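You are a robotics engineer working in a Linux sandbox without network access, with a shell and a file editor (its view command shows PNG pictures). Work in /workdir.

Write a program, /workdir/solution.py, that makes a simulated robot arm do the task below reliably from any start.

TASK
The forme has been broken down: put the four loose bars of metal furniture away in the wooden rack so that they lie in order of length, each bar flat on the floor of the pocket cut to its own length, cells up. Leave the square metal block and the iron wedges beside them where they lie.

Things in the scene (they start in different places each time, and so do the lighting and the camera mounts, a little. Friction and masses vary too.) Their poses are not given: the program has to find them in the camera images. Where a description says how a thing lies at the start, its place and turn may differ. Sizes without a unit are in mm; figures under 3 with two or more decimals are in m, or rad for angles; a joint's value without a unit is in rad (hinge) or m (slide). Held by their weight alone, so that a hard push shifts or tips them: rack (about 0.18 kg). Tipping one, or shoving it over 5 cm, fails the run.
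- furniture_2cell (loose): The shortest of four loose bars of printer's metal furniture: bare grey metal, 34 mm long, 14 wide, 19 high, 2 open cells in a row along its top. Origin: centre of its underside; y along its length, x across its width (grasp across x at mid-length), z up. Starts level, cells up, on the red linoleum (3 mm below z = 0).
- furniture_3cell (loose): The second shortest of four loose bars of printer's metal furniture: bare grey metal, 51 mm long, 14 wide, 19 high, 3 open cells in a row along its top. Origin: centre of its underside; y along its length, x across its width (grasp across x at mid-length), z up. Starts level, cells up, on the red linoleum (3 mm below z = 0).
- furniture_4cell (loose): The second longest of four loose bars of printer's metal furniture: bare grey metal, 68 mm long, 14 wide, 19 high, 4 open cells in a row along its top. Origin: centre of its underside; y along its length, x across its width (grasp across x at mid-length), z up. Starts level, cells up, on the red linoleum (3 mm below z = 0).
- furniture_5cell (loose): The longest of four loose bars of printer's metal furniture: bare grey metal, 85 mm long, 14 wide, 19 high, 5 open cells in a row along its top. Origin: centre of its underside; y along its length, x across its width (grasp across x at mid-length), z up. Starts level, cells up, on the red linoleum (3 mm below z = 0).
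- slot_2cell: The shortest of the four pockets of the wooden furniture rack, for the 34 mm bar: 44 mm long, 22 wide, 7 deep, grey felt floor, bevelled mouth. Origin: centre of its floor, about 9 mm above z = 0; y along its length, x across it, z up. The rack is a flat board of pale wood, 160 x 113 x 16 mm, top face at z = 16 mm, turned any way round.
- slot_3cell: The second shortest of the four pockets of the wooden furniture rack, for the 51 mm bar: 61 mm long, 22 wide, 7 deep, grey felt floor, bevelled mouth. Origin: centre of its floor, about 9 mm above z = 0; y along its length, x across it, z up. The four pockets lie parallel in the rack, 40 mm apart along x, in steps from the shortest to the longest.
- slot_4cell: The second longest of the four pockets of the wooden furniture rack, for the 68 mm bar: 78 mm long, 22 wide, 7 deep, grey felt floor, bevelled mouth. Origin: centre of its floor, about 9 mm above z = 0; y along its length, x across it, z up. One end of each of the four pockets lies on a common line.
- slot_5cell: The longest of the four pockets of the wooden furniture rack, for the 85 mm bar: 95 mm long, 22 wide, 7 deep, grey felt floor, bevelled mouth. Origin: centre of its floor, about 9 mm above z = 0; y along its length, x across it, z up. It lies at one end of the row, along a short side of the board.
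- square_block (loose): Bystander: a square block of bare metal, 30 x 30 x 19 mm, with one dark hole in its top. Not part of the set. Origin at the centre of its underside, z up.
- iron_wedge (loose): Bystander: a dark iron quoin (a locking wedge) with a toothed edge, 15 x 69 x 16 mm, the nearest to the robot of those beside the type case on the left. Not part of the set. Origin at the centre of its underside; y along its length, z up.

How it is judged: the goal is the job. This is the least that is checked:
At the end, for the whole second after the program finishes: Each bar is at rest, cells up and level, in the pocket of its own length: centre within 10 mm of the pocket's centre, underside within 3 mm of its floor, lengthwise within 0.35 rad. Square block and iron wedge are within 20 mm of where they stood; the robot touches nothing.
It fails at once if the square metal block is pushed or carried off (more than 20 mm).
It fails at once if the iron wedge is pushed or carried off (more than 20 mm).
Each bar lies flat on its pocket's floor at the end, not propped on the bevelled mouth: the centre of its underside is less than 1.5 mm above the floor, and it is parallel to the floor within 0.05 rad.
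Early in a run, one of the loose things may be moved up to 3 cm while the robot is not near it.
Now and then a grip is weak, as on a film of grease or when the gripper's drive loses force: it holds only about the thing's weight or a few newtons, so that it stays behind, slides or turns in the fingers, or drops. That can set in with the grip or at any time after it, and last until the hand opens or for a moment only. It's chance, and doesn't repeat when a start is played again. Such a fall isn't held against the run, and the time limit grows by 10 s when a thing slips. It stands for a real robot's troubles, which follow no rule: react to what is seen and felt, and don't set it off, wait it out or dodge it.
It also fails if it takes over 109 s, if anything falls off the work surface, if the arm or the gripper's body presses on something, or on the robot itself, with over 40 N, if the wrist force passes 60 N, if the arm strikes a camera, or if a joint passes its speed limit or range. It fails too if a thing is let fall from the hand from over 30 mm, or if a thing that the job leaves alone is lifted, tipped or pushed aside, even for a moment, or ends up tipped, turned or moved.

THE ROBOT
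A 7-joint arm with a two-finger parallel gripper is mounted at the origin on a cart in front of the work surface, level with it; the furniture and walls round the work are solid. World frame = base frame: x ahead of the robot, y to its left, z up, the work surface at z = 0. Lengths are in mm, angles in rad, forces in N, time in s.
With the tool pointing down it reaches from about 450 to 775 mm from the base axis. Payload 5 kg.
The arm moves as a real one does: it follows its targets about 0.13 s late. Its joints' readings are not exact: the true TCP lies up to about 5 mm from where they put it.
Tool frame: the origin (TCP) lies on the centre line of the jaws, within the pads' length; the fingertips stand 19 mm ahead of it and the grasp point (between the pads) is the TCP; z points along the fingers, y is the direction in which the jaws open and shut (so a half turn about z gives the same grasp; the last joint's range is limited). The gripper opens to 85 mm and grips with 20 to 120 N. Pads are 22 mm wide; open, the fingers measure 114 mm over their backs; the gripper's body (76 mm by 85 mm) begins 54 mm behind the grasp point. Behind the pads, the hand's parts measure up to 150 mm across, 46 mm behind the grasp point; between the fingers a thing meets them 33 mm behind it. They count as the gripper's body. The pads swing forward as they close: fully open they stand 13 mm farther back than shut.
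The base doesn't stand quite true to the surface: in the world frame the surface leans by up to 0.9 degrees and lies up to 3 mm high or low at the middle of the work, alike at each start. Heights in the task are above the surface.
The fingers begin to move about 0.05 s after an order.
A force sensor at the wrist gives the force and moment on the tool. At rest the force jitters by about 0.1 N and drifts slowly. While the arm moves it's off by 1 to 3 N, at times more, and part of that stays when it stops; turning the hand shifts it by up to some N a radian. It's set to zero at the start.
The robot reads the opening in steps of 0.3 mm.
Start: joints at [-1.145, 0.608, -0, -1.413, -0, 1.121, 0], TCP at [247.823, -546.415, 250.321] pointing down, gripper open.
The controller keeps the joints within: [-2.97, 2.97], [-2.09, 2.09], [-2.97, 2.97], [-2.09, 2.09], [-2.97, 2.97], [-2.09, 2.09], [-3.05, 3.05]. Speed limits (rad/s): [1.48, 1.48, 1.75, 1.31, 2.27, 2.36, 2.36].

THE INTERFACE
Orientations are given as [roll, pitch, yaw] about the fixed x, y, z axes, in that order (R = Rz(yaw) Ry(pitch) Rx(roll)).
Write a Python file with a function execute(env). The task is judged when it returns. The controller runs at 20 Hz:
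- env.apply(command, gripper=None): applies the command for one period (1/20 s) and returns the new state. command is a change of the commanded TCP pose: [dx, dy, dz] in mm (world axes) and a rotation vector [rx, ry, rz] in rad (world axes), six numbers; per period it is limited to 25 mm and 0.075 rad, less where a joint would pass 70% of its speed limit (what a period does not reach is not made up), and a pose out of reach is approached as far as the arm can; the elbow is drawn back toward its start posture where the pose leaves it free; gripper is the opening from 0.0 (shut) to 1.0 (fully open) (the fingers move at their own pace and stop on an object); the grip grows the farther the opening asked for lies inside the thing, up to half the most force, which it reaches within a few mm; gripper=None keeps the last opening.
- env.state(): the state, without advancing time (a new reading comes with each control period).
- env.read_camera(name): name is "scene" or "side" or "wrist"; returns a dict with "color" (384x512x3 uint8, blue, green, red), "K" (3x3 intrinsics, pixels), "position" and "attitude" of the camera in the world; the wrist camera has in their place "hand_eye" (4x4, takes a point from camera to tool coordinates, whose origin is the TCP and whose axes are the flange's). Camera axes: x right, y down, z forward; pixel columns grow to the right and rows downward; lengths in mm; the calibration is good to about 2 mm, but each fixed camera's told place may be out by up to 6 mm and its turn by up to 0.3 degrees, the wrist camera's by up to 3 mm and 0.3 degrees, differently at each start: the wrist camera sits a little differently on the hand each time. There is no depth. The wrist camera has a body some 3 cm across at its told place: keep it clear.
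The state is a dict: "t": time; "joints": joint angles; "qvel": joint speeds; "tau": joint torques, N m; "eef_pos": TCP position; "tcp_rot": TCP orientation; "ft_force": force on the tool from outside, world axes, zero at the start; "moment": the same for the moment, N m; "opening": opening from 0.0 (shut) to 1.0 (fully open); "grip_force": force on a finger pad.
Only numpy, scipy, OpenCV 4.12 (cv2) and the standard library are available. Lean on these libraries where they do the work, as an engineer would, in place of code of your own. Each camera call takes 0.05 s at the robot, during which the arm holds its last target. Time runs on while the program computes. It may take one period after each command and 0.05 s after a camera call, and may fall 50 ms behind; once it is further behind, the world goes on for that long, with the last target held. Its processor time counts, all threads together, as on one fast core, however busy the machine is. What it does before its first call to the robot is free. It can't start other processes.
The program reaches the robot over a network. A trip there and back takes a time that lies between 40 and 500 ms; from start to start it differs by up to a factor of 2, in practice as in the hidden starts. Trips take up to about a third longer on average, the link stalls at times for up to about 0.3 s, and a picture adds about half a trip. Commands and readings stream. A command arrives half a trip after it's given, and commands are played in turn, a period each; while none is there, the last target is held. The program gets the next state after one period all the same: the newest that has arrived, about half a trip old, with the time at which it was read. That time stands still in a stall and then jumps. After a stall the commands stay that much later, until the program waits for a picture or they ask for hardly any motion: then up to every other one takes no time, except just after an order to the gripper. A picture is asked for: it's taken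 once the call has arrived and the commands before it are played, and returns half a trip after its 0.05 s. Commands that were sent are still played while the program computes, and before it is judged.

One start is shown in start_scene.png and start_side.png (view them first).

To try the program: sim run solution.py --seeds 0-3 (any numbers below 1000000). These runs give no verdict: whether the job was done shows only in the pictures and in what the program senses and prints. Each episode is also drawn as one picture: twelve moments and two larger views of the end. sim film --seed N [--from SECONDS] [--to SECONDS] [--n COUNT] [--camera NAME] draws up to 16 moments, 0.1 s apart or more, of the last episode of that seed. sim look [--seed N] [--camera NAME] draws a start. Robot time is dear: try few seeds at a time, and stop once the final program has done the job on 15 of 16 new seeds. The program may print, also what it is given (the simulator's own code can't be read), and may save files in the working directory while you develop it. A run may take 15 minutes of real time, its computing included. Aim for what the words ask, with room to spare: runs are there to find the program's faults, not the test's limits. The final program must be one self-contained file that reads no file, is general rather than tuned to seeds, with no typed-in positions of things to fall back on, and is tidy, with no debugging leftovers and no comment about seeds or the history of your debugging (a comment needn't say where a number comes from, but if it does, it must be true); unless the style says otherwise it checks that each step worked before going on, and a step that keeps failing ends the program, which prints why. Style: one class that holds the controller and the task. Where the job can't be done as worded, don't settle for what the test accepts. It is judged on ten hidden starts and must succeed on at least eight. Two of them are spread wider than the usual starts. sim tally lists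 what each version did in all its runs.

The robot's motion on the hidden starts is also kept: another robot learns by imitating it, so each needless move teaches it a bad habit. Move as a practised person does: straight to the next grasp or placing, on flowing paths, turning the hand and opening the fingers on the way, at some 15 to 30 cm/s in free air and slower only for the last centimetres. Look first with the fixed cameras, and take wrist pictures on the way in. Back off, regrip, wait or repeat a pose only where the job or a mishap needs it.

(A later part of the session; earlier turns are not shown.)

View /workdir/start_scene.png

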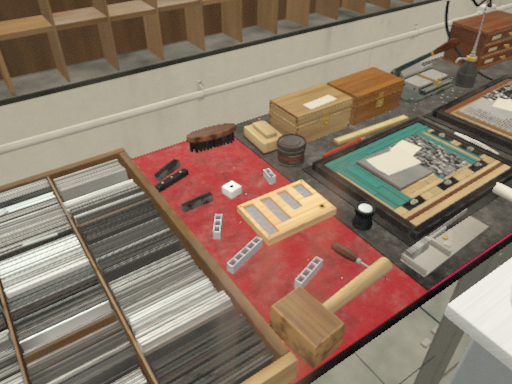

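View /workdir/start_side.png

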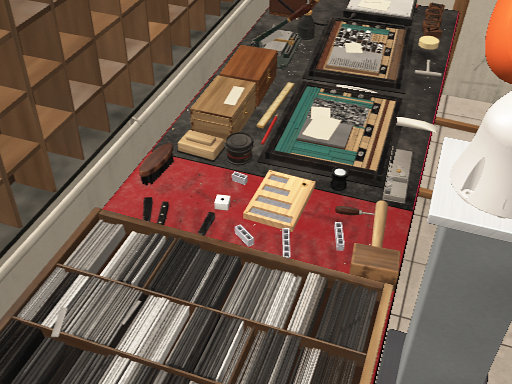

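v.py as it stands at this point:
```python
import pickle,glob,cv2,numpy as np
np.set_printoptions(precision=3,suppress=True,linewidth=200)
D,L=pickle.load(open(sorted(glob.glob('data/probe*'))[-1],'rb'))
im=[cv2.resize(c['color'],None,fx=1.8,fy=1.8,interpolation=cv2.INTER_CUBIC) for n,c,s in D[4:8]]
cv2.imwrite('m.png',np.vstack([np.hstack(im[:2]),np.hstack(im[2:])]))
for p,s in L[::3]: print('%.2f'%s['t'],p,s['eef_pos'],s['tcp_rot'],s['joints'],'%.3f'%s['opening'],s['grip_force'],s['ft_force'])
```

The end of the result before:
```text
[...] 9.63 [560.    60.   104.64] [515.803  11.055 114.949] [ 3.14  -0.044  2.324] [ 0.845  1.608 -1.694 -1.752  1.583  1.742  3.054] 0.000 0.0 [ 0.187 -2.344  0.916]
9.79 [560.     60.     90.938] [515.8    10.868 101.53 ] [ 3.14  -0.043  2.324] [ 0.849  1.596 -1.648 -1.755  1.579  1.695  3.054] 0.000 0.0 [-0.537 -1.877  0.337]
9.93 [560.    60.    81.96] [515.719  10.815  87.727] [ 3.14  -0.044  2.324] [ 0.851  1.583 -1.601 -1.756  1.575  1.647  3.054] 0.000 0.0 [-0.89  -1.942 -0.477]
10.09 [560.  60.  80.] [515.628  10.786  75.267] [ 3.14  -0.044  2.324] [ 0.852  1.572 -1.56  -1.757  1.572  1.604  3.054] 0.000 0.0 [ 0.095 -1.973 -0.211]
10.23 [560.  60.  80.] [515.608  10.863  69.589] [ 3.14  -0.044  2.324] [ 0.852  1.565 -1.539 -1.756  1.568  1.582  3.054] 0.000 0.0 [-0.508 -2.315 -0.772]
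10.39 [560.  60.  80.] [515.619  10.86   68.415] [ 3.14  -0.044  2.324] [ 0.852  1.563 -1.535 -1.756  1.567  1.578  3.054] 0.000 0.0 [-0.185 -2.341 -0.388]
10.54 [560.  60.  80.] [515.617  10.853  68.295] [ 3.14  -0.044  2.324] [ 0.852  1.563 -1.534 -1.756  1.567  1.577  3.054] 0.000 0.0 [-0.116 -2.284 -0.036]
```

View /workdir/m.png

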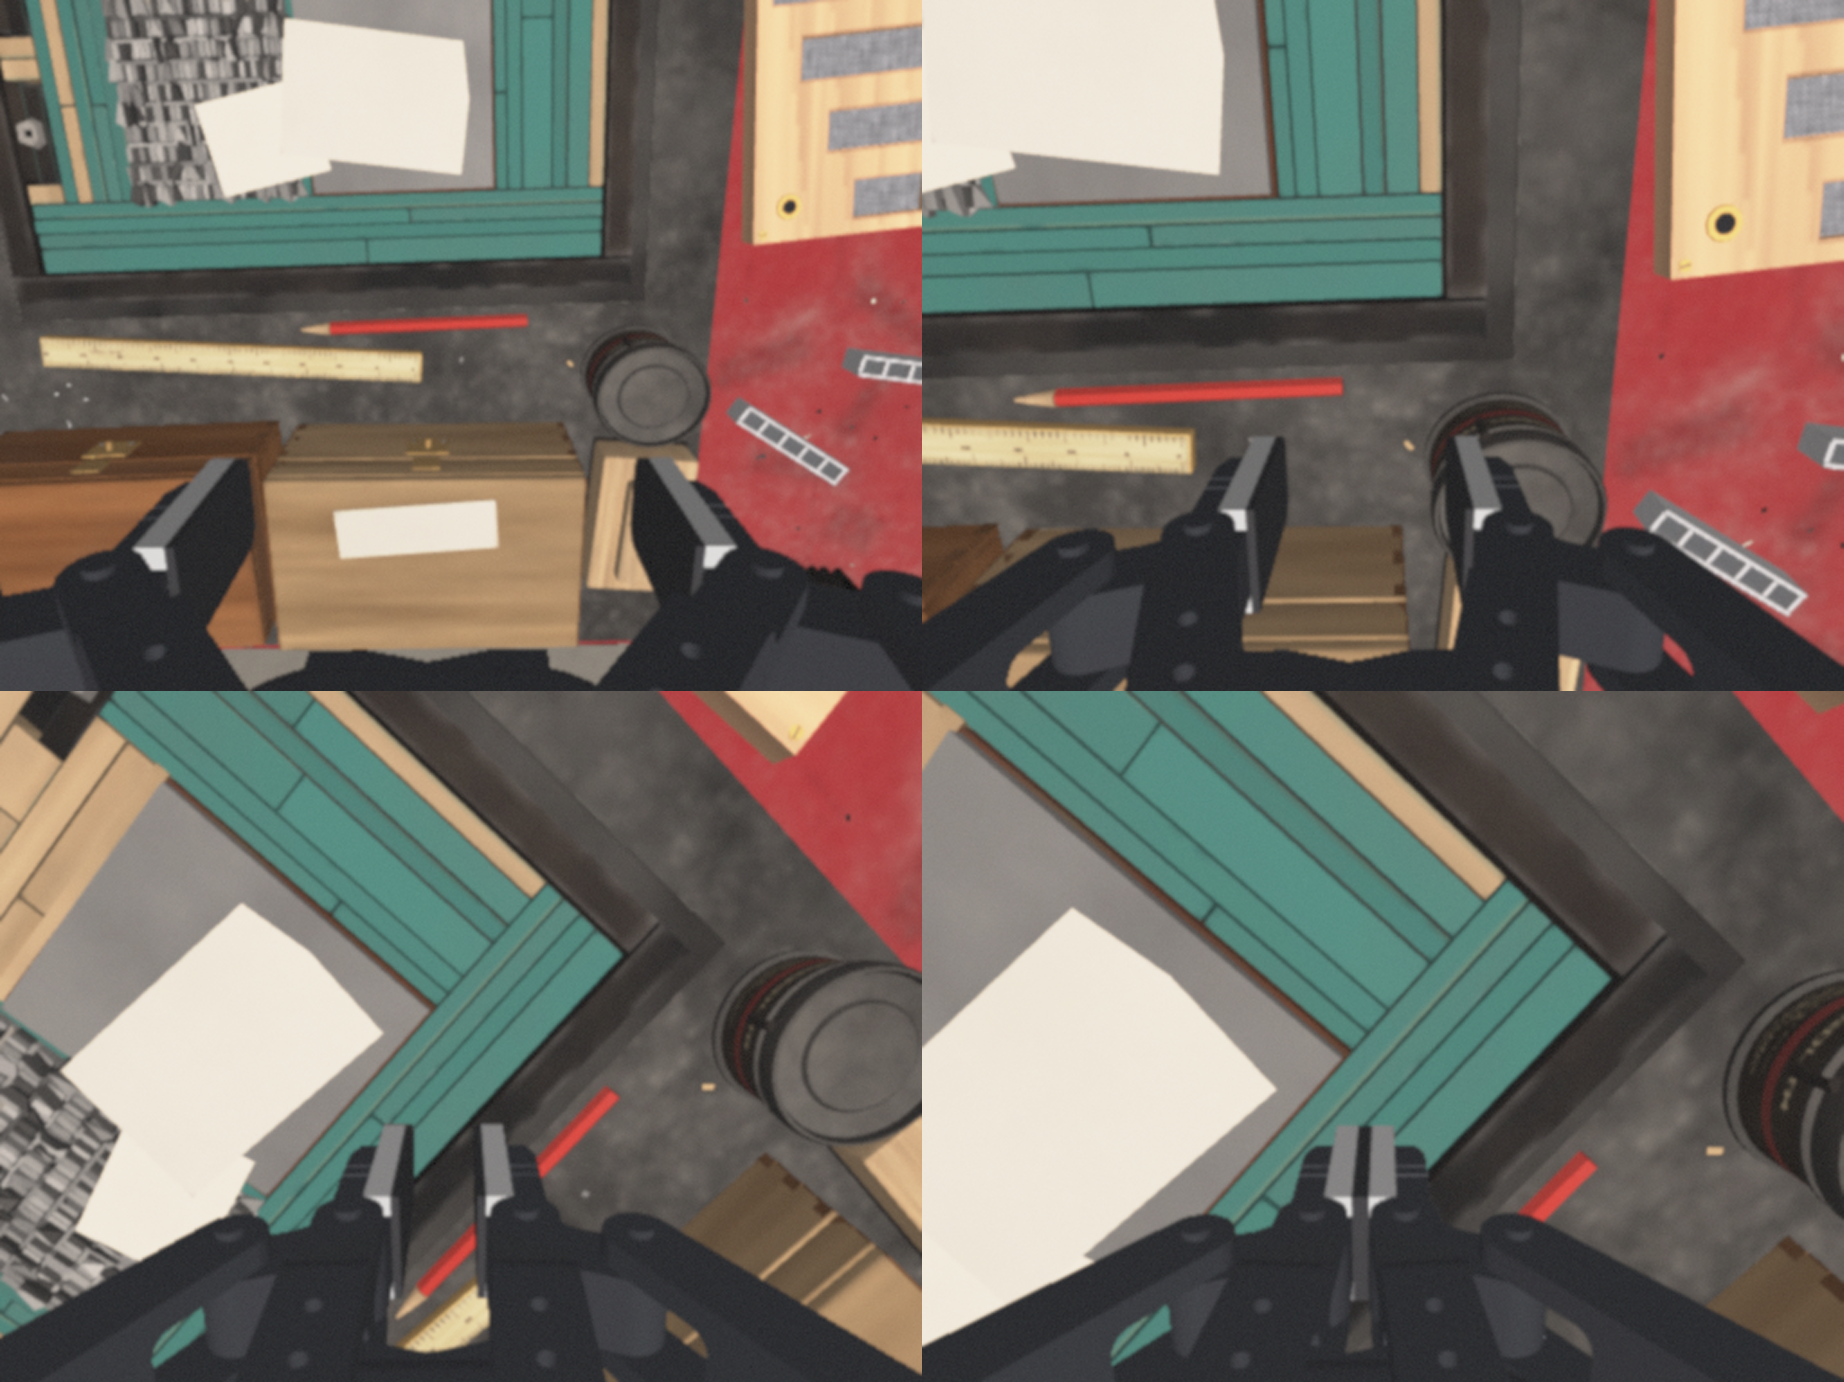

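```bash
cd /workdir; cat > v.py <<'E'
import pickle,glob,cv2,numpy as np
from scipy.spatial.transform import Rotation as Ro
D,L=pickle.load(open(sorted(glob.glob('data/probe*'))[-1],'rb'))
out=[]
for n,c,s in D[:2]:
    R=Ro.from_euler('xyz',c['attitude']).as_matrix()
    X,Y=np.meshgrid(np.arange(150,950.),np.arange(650,-50.,-1))
    P=(np.stack([X,Y,X*0],-1)-c['position'])@R@c['K'].T
    im=cv2.remap(c['color'],(P[...,0]/P[...,2]).astype('f'),(P[...,1]/P[...,2]).astype('f'),cv2.INTER_CUBIC)
    for x in range(200,950,100): cv2.line(im,(x-150,0),(x-150,700),(255,255,0),1);cv2.putText(im,str(x),(x-148,12),0,.45,(0,255,255))
    for y in range(0,650,100): cv2.line(im,(0,650-y),(800,650-y),(255,255,0),1);cv2.putText(im,str(y),(0,648-y),0,.45,(0,255,255))
    out.append(im)
cv2.imwrite('m.png',np.hstack(out))
E
python3 v.py; for s in $(seq 6 29); do sim look --seed $s >/dev/null; done; python3 -c "
import cv2,numpy as np
im=[cv2.resize(cv2.imread(f'pics/look_{i}.png')[100:370,100:440],None,fx=1.0,fy=1.0) for i in range(8,32)]
cv2.imwrite('m2.png',np.vstack([np.hstack(im[i:i+6]) for i in range(0,24,6)]))"
```

View /workdir/m.png

View /workdir/m2.png

View /workdir/pics/film_1_0.png

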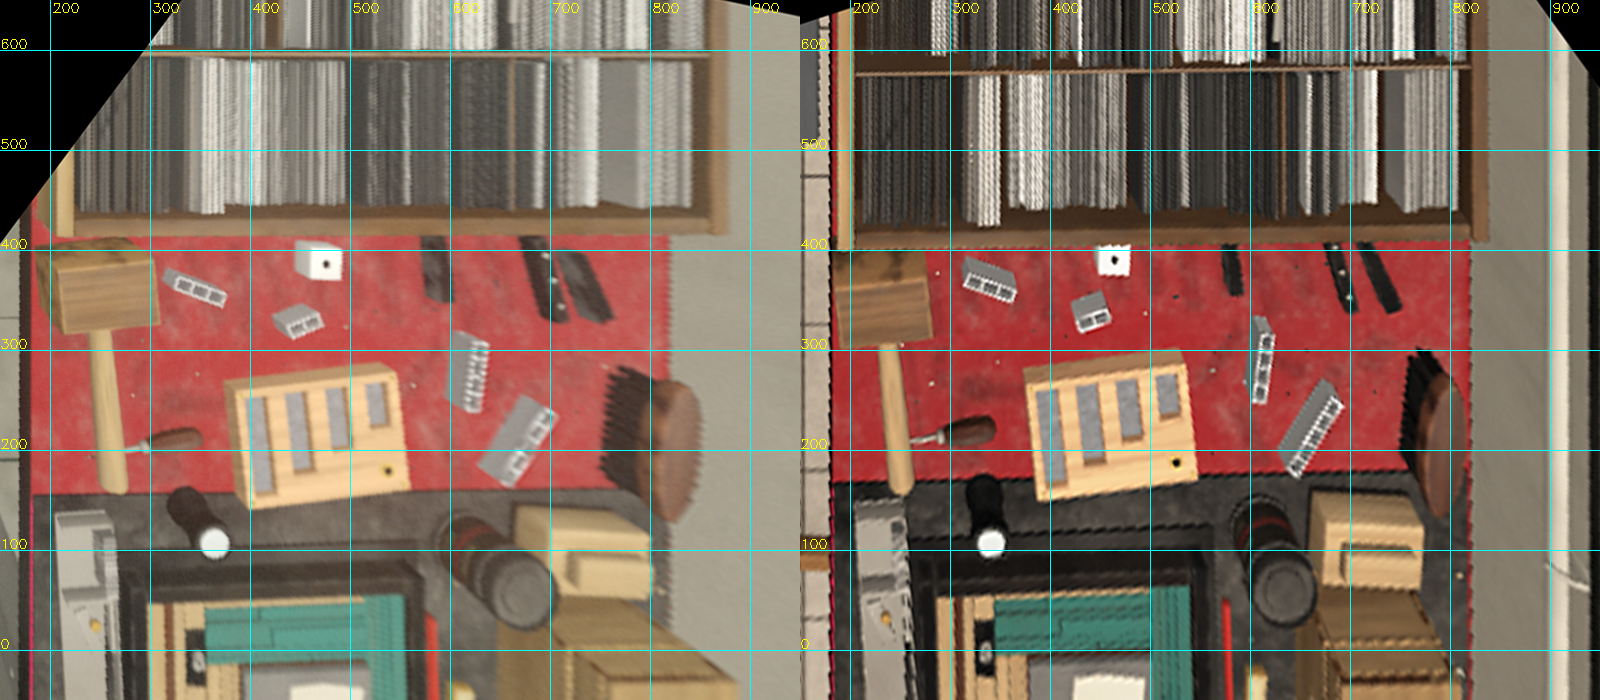

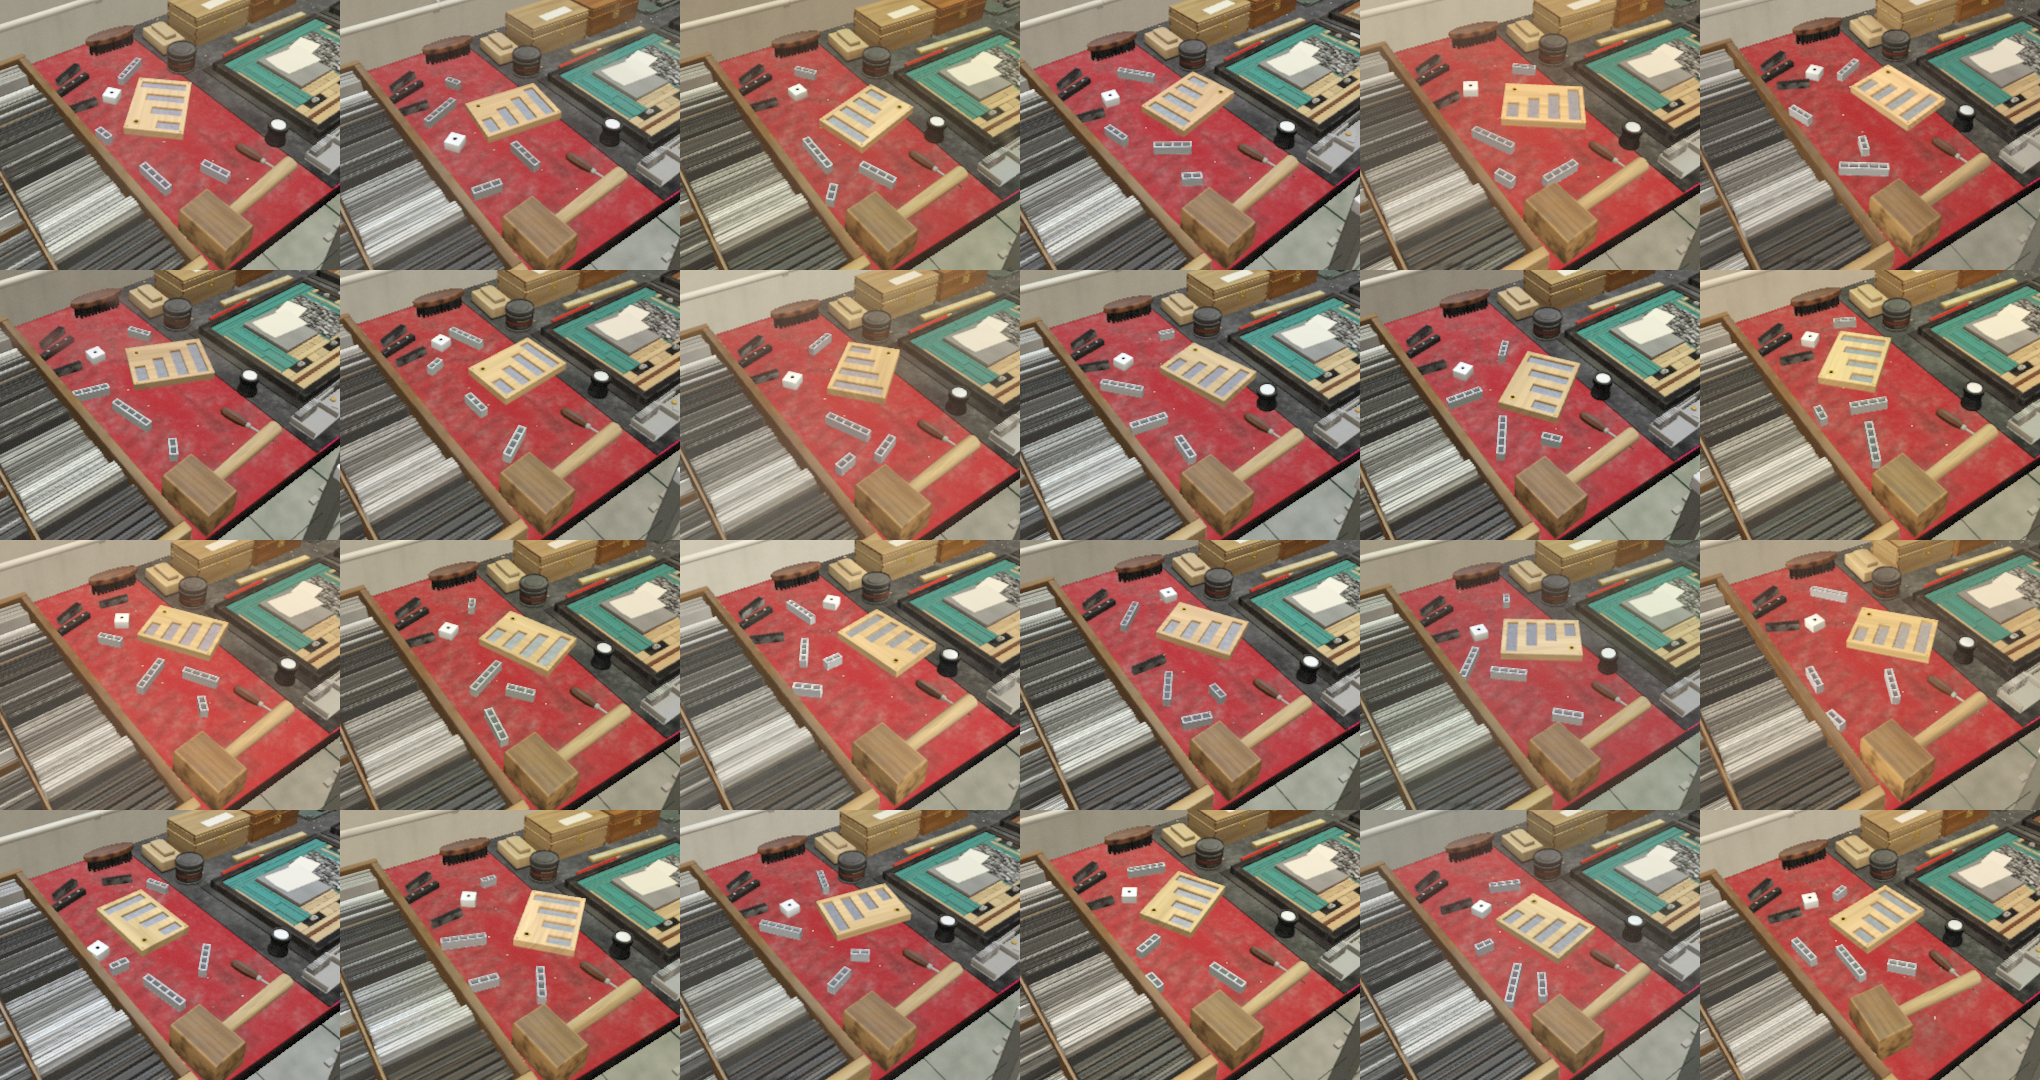

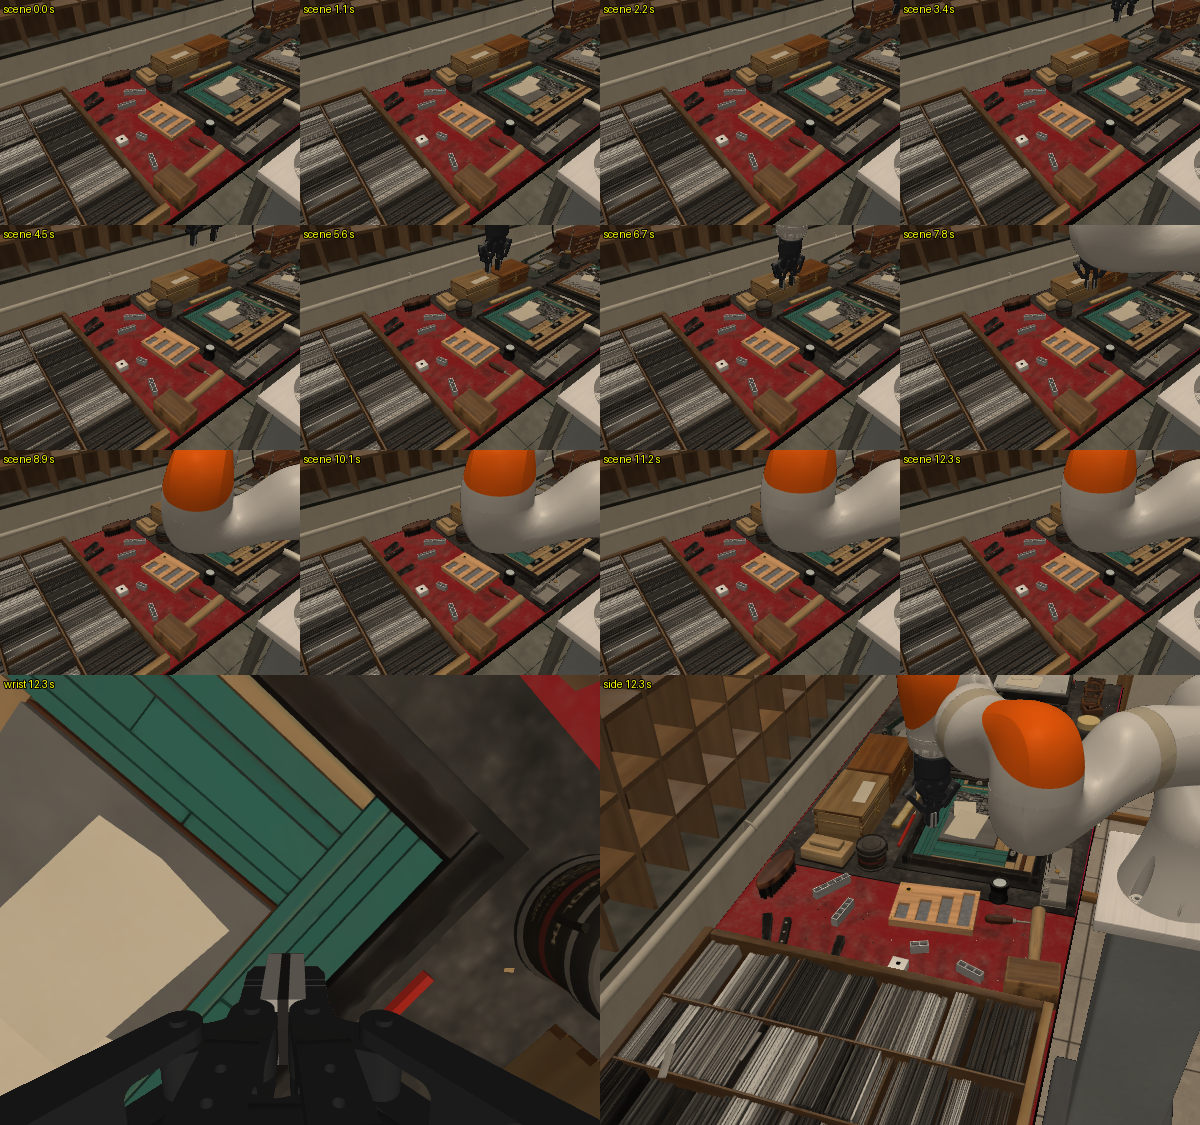

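```bash
cd /workdir; cat > coarse.py <<'E'
import cv2, numpy as np
from scipy.spatial.transform import Rotation
PITCH=17.;BAR_W=14.;BAR_H=19.;MAT_Z=-3.;RACK_TOP=16.;FLOOR_Z=9.
def rot_z(a):
    c,s=np.cos(a),np.sin(a); return np.array([[c,-s,0],[s,c,0],[0,0,1.]])
class View:
    def __init__(s,color,K,R,p):
        s.color,s.K,s.R,s.p=color,K,R,np.asarray(p,float)
        b,g,r=cv2.split(cv2.GaussianBlur(color,(0,0),.6).astype(np.float32)); t=b+g+r+20
        s.red=(r-g)/t; s.yellow=(g-b)/t; s.light=np.minimum(np.minimum(b,g),r)
    def project(s,P):
        q=(P-s.p)@s.R@s.K.T; return q[...,:2]/q[...,2:]
    def lift(s,uv,z):
        d=np.c_[uv,np.ones(len(uv))]@np.linalg.inv(s.K).T@s.R.T
        return s.p+d*((z-s.p[2])/d[:,2:])
E
cat > v.py <<'E'
import pickle,glob
from coarse import *
D,L=pickle.load(open(sorted(glob.glob('data/probe*'))[0],'rb'))
c=D[0][1]
out=[]
for i in (1,2,5,12,16,22,25,29):
    v=View(cv2.imread(f'pics/look_{i}.png'),c['K'],Rotation.from_euler('xyz',c['attitude']).as_matrix(),c['position'])
    f=lambda a,lo,hi: cv2.applyColorMap(np.clip((a-lo)/(hi-lo)*255,0,255).astype('u1'),cv2.COLORMAP_TURBO)
    out.append(np.vstack([a[110:350,130:400] for a in (v.color,f(v.red,0,.4),f(v.yellow,-.05,.15),f(v.light,0,255))]))
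cv2.imwrite('m.png',np.hstack(out))
a,b=[cv2.cvtColor(D[i][1]['color'],6)[:230].astype('f') for i in(3,4)]
print(cv2.findTransformECC(a,b,np.eye(2,3,dtype='f'),cv2.MOTION_EUCLIDEAN),D[3][2]['tcp_rot'],D[4][2]['tcp_rot'])
E
python3 v.py
```

View /workdir/m.png

```text
(0.9989042241475833, array([[ 0.9999514 ,  0.00985667, -3.8746016 ],
       [-0.00985667,  0.9999514 ,  0.9751746 ]], dtype=float32)) [ 3.14152746e+00 -1.19501277e-04 -3.13785114e+00] [-3.14159024e+00  1.58993804e-06 -3.14159039e+00]
```

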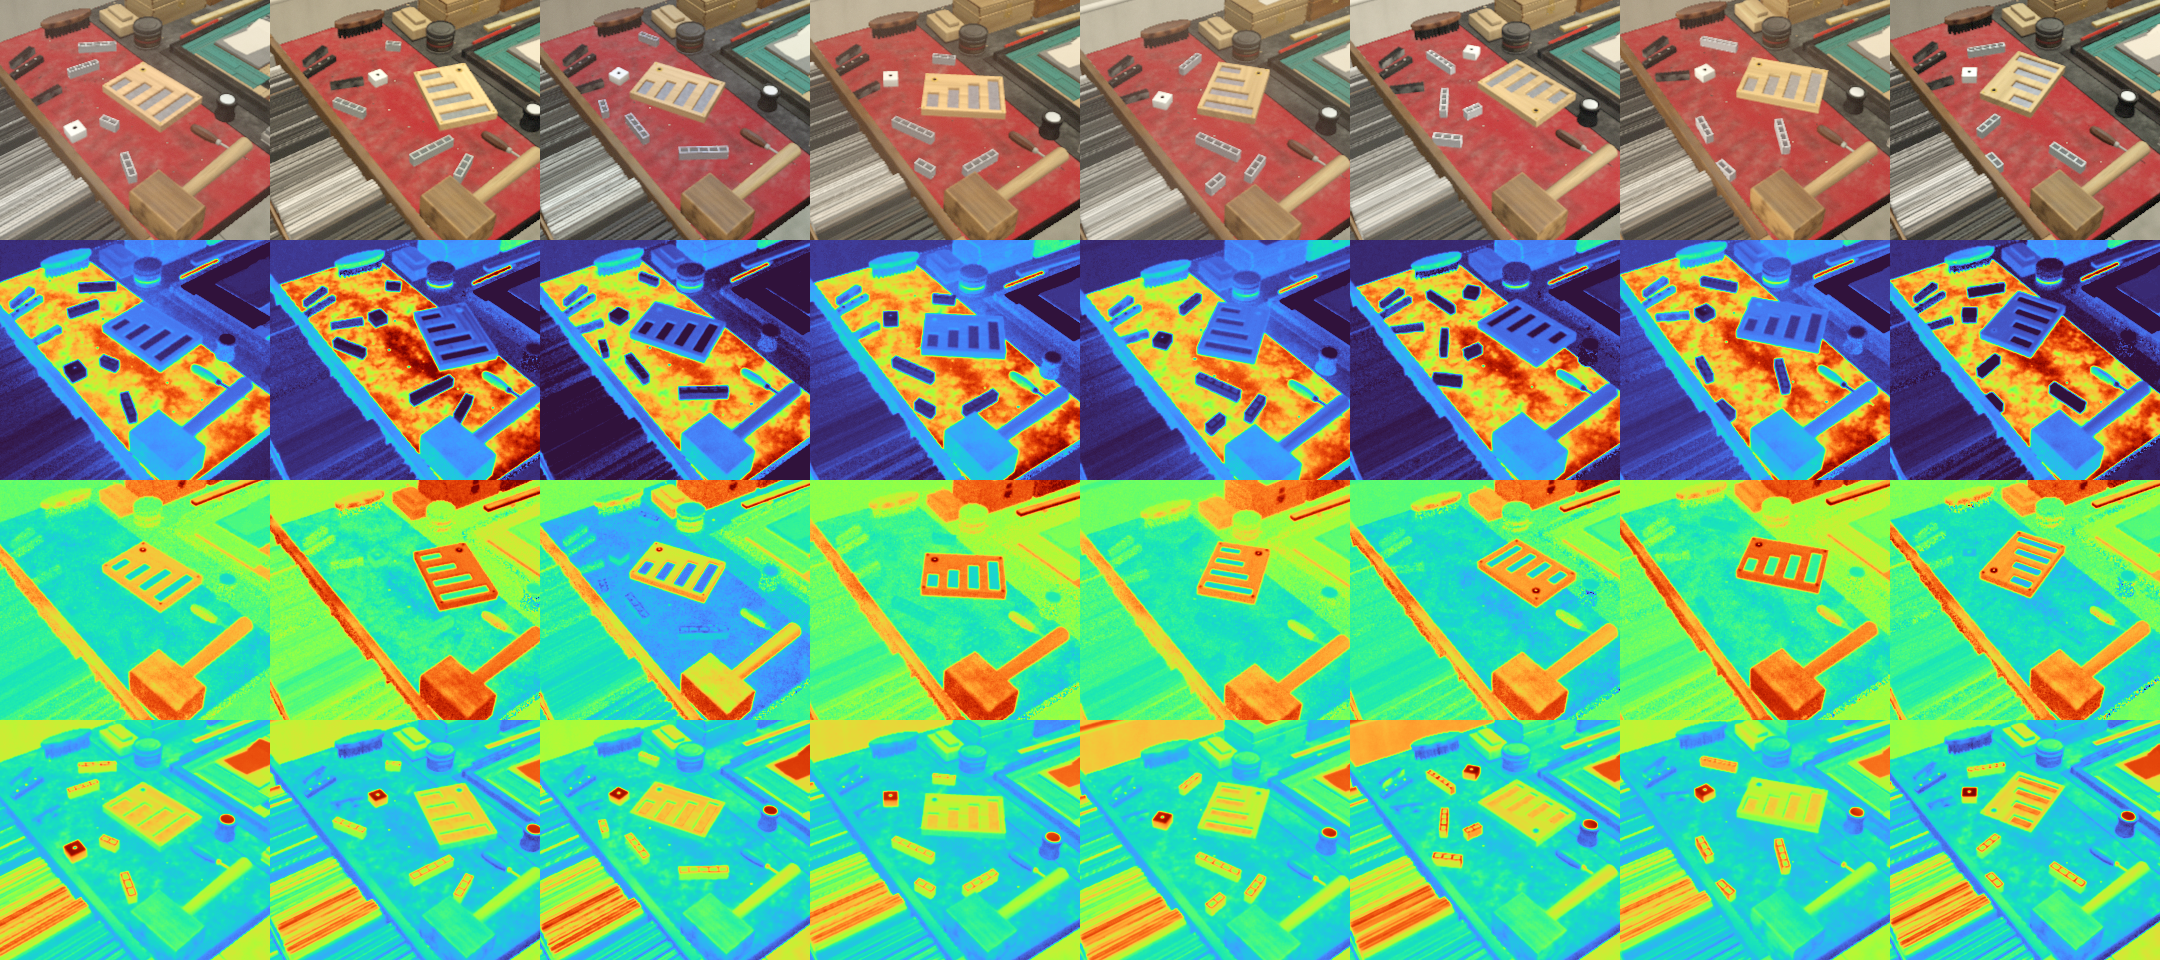

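```bash
cd /workdir; cat >> coarse.py <<'E'
from scipy.optimize import least_squares
CELLS=(2,3,4,5)
def pocket_centre(n): return np.array([140.-40*n,(5-n)*PITCH/2,0])
def box(w,l,h): return np.array([[x*w/2,y*l/2,z*h] for z in(0,1) for x,y in((-1,-1),(1,-1),(1,1),(-1,1))])
def contours(m,mode=cv2.RETR_EXTERNAL): return cv2.findContours(m.astype(np.uint8),mode,cv2.CHAIN_APPROX_NONE)
def classify(v):
    red=cv2.morphologyEx(((v.red>.17)&(v.yellow<.06)).astype('u1'),cv2.MORPH_OPEN,np.ones((5,5)))
    neutral=np.median(v.yellow[red>0]); lev=np.median(v.light[red>0])
    cs=contours(red)[0]; big=max(map(cv2.contourArea,cs))
    v.hull=cv2.convexHull(np.vstack([c for c in cs if cv2.contourArea(c)>.05*big]))
    v.wood=(v.yellow>neutral+.045)&(v.red<.17)
    v.metal=(v.red<.11)&~v.wood&(v.light>1.5*lev)
def find_rack(v):
    cs,h=contours(v.wood,cv2.RETR_CCOMP); best=None
    M=np.array([pocket_centre(n)[:2] for n in CELLS])@[1,1j]
    for i in set(h[0,:,3])-{-1}:
        holes=[v.lift(cs[j][:,0],12.)[:,:2].astype('f') for j in np.flatnonzero(h[0,:,3]==i)]
        r=sorted((cv2.minAreaRect(c) for c in holes if cv2.contourArea(c)>300),key=lambda r:max(r[1]))
        if len(r)!=4: continue
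        P=np.array([q[0] for q in r])@[1,1j]
        a=np.angle(np.vdot(M-M.mean(),P-P.mean())); o=P-M*np.exp(1j*a)
        if best is None or o.std()<best[0]: best=(o.std(),o.mean().real,o.mean().imag,a)
    return best
def find_bars(v,rack):
    out=[]; a=np.arange(24)*np.pi/12; dirs=np.array([np.cos(a),np.sin(a)])
    m=cv2.morphologyEx(v.metal.astype('u1'),cv2.MORPH_CLOSE,np.ones((3,3)))
    m=cv2.morphologyEx(m,cv2.MORPH_OPEN,np.ones((3,3)))
    yaws=np.arange(60)*np.pi/60; Rs=np.array([rot_z(y).T for y in yaws])
    for c in contours(m)[0]:
        c=c[:,0].astype('f'); mid=(c.max(0)+c.min(0))/2
        if cv2.contourArea(c)<20 or cv2.pointPolygonTest(v.hull,mid.tolist(),True)<-4: continue
        p=v.lift(mid[None],MAT_Z+BAR_H/2)[0]; p[2]=MAT_Z
        q=(p-[rack[1],rack[2],0])@rot_z(rack[3])
        if abs(q[0])<80 and abs(q[1])<56: continue
        ext=(c@dirs).max(0)+.5; res={}
        for n in (0,)+CELLS:
            B=box(BAR_W,n*PITCH,BAR_H) if n else box(30,30,19)
            e=np.sqrt((((v.project(B@Rs+p)@dirs).max(1)-ext)**2).mean(1))*np.linalg.norm(p-v.p)/v.K[0,0]
            res[n]=(e.min(),yaws[e.argmin()])
        out.append((p,res))
    return out
E
cat > v.py <<'E'
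import pickle,glob,time
from coarse import *
from scipy.optimize import linear_sum_assignment
D,L=pickle.load(open(sorted(glob.glob('data/probe*'))[0],'rb'))
c=D[0][1]
out=[]
for i in list(range(1,7))+list(range(8,32)):
    t=time.time()
    v=View(cv2.imread(f'pics/look_{i}.png'),c['K'],Rotation.from_euler('xyz',c['attitude']).as_matrix(),c['position'])
    classify(v); r=find_rack(v); B=find_bars(v,r)
    C=np.array([[b[1][n][0] for n in (0,)+CELLS] for b in B]); I,J=linear_sum_assignment(C)
    print(i,np.round(r,1),len(B),C[I,J].round(1),(C[I].argmin(1)==J).all(),round(time.time()-t,3))
    im=cv2.resize(v.color,None,fx=1.5,fy=1.5)
    for a,b in zip(I,J):
        n=((0,)+CELLS)[b]; p,res=B[a]
        if n: cv2.polylines(im,[((v.project(box(14,17*n,19)[4:]@rot_z(res[n][1]).T+p)*1.5+.25)*16).astype('i')],1,(0,255,0),1,16,4)
    out.append(im[180:480,220:570])
cv2.imwrite('m.png',np.vstack([np.hstack(out[i:i+6]) for i in range(0,30,6)]))
E
python3 v.py
```

View /workdir/m.png

```text
1 [6.000e-01 4.580e+02 2.227e+02 1.000e-01] 5 [1.1 0.7 1.  1.3 1.1] True 0.021
2 [ 6.000e-01  4.195e+02  1.733e+02 -4.000e-01] 5 [2.7 1.5 1.4 0.8 1.5] False 0.02
3 [  0.8 460.8 218.4   0.5] 6 [1.2 1.1 1.2 0.9 2. ] True 0.019
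4 [  0.8 474.5 186.9  -2.7] 5 [2.2 3.1 3.2 1.  2.4] False 0.016
5 [  1.1 481.6 235.7   0.5] 5 [2.3 3.5 1.6 1.  3. ] False 0.047
Traceback (most recent call last):
  File "/workdir/v.py", line 10, in <module>
    classify(v); r=find_rack(v); B=find_bars(v,r)
                                   ~~~~~~~~~^^^^^
  File "/workdir/coarse.py", line 48, in find_bars
    q=(p-[rack[1],rack[2],0])@rot_z(rack[3])
          ~~~~^^^
TypeError: 'NoneType' object is not subscriptable
```

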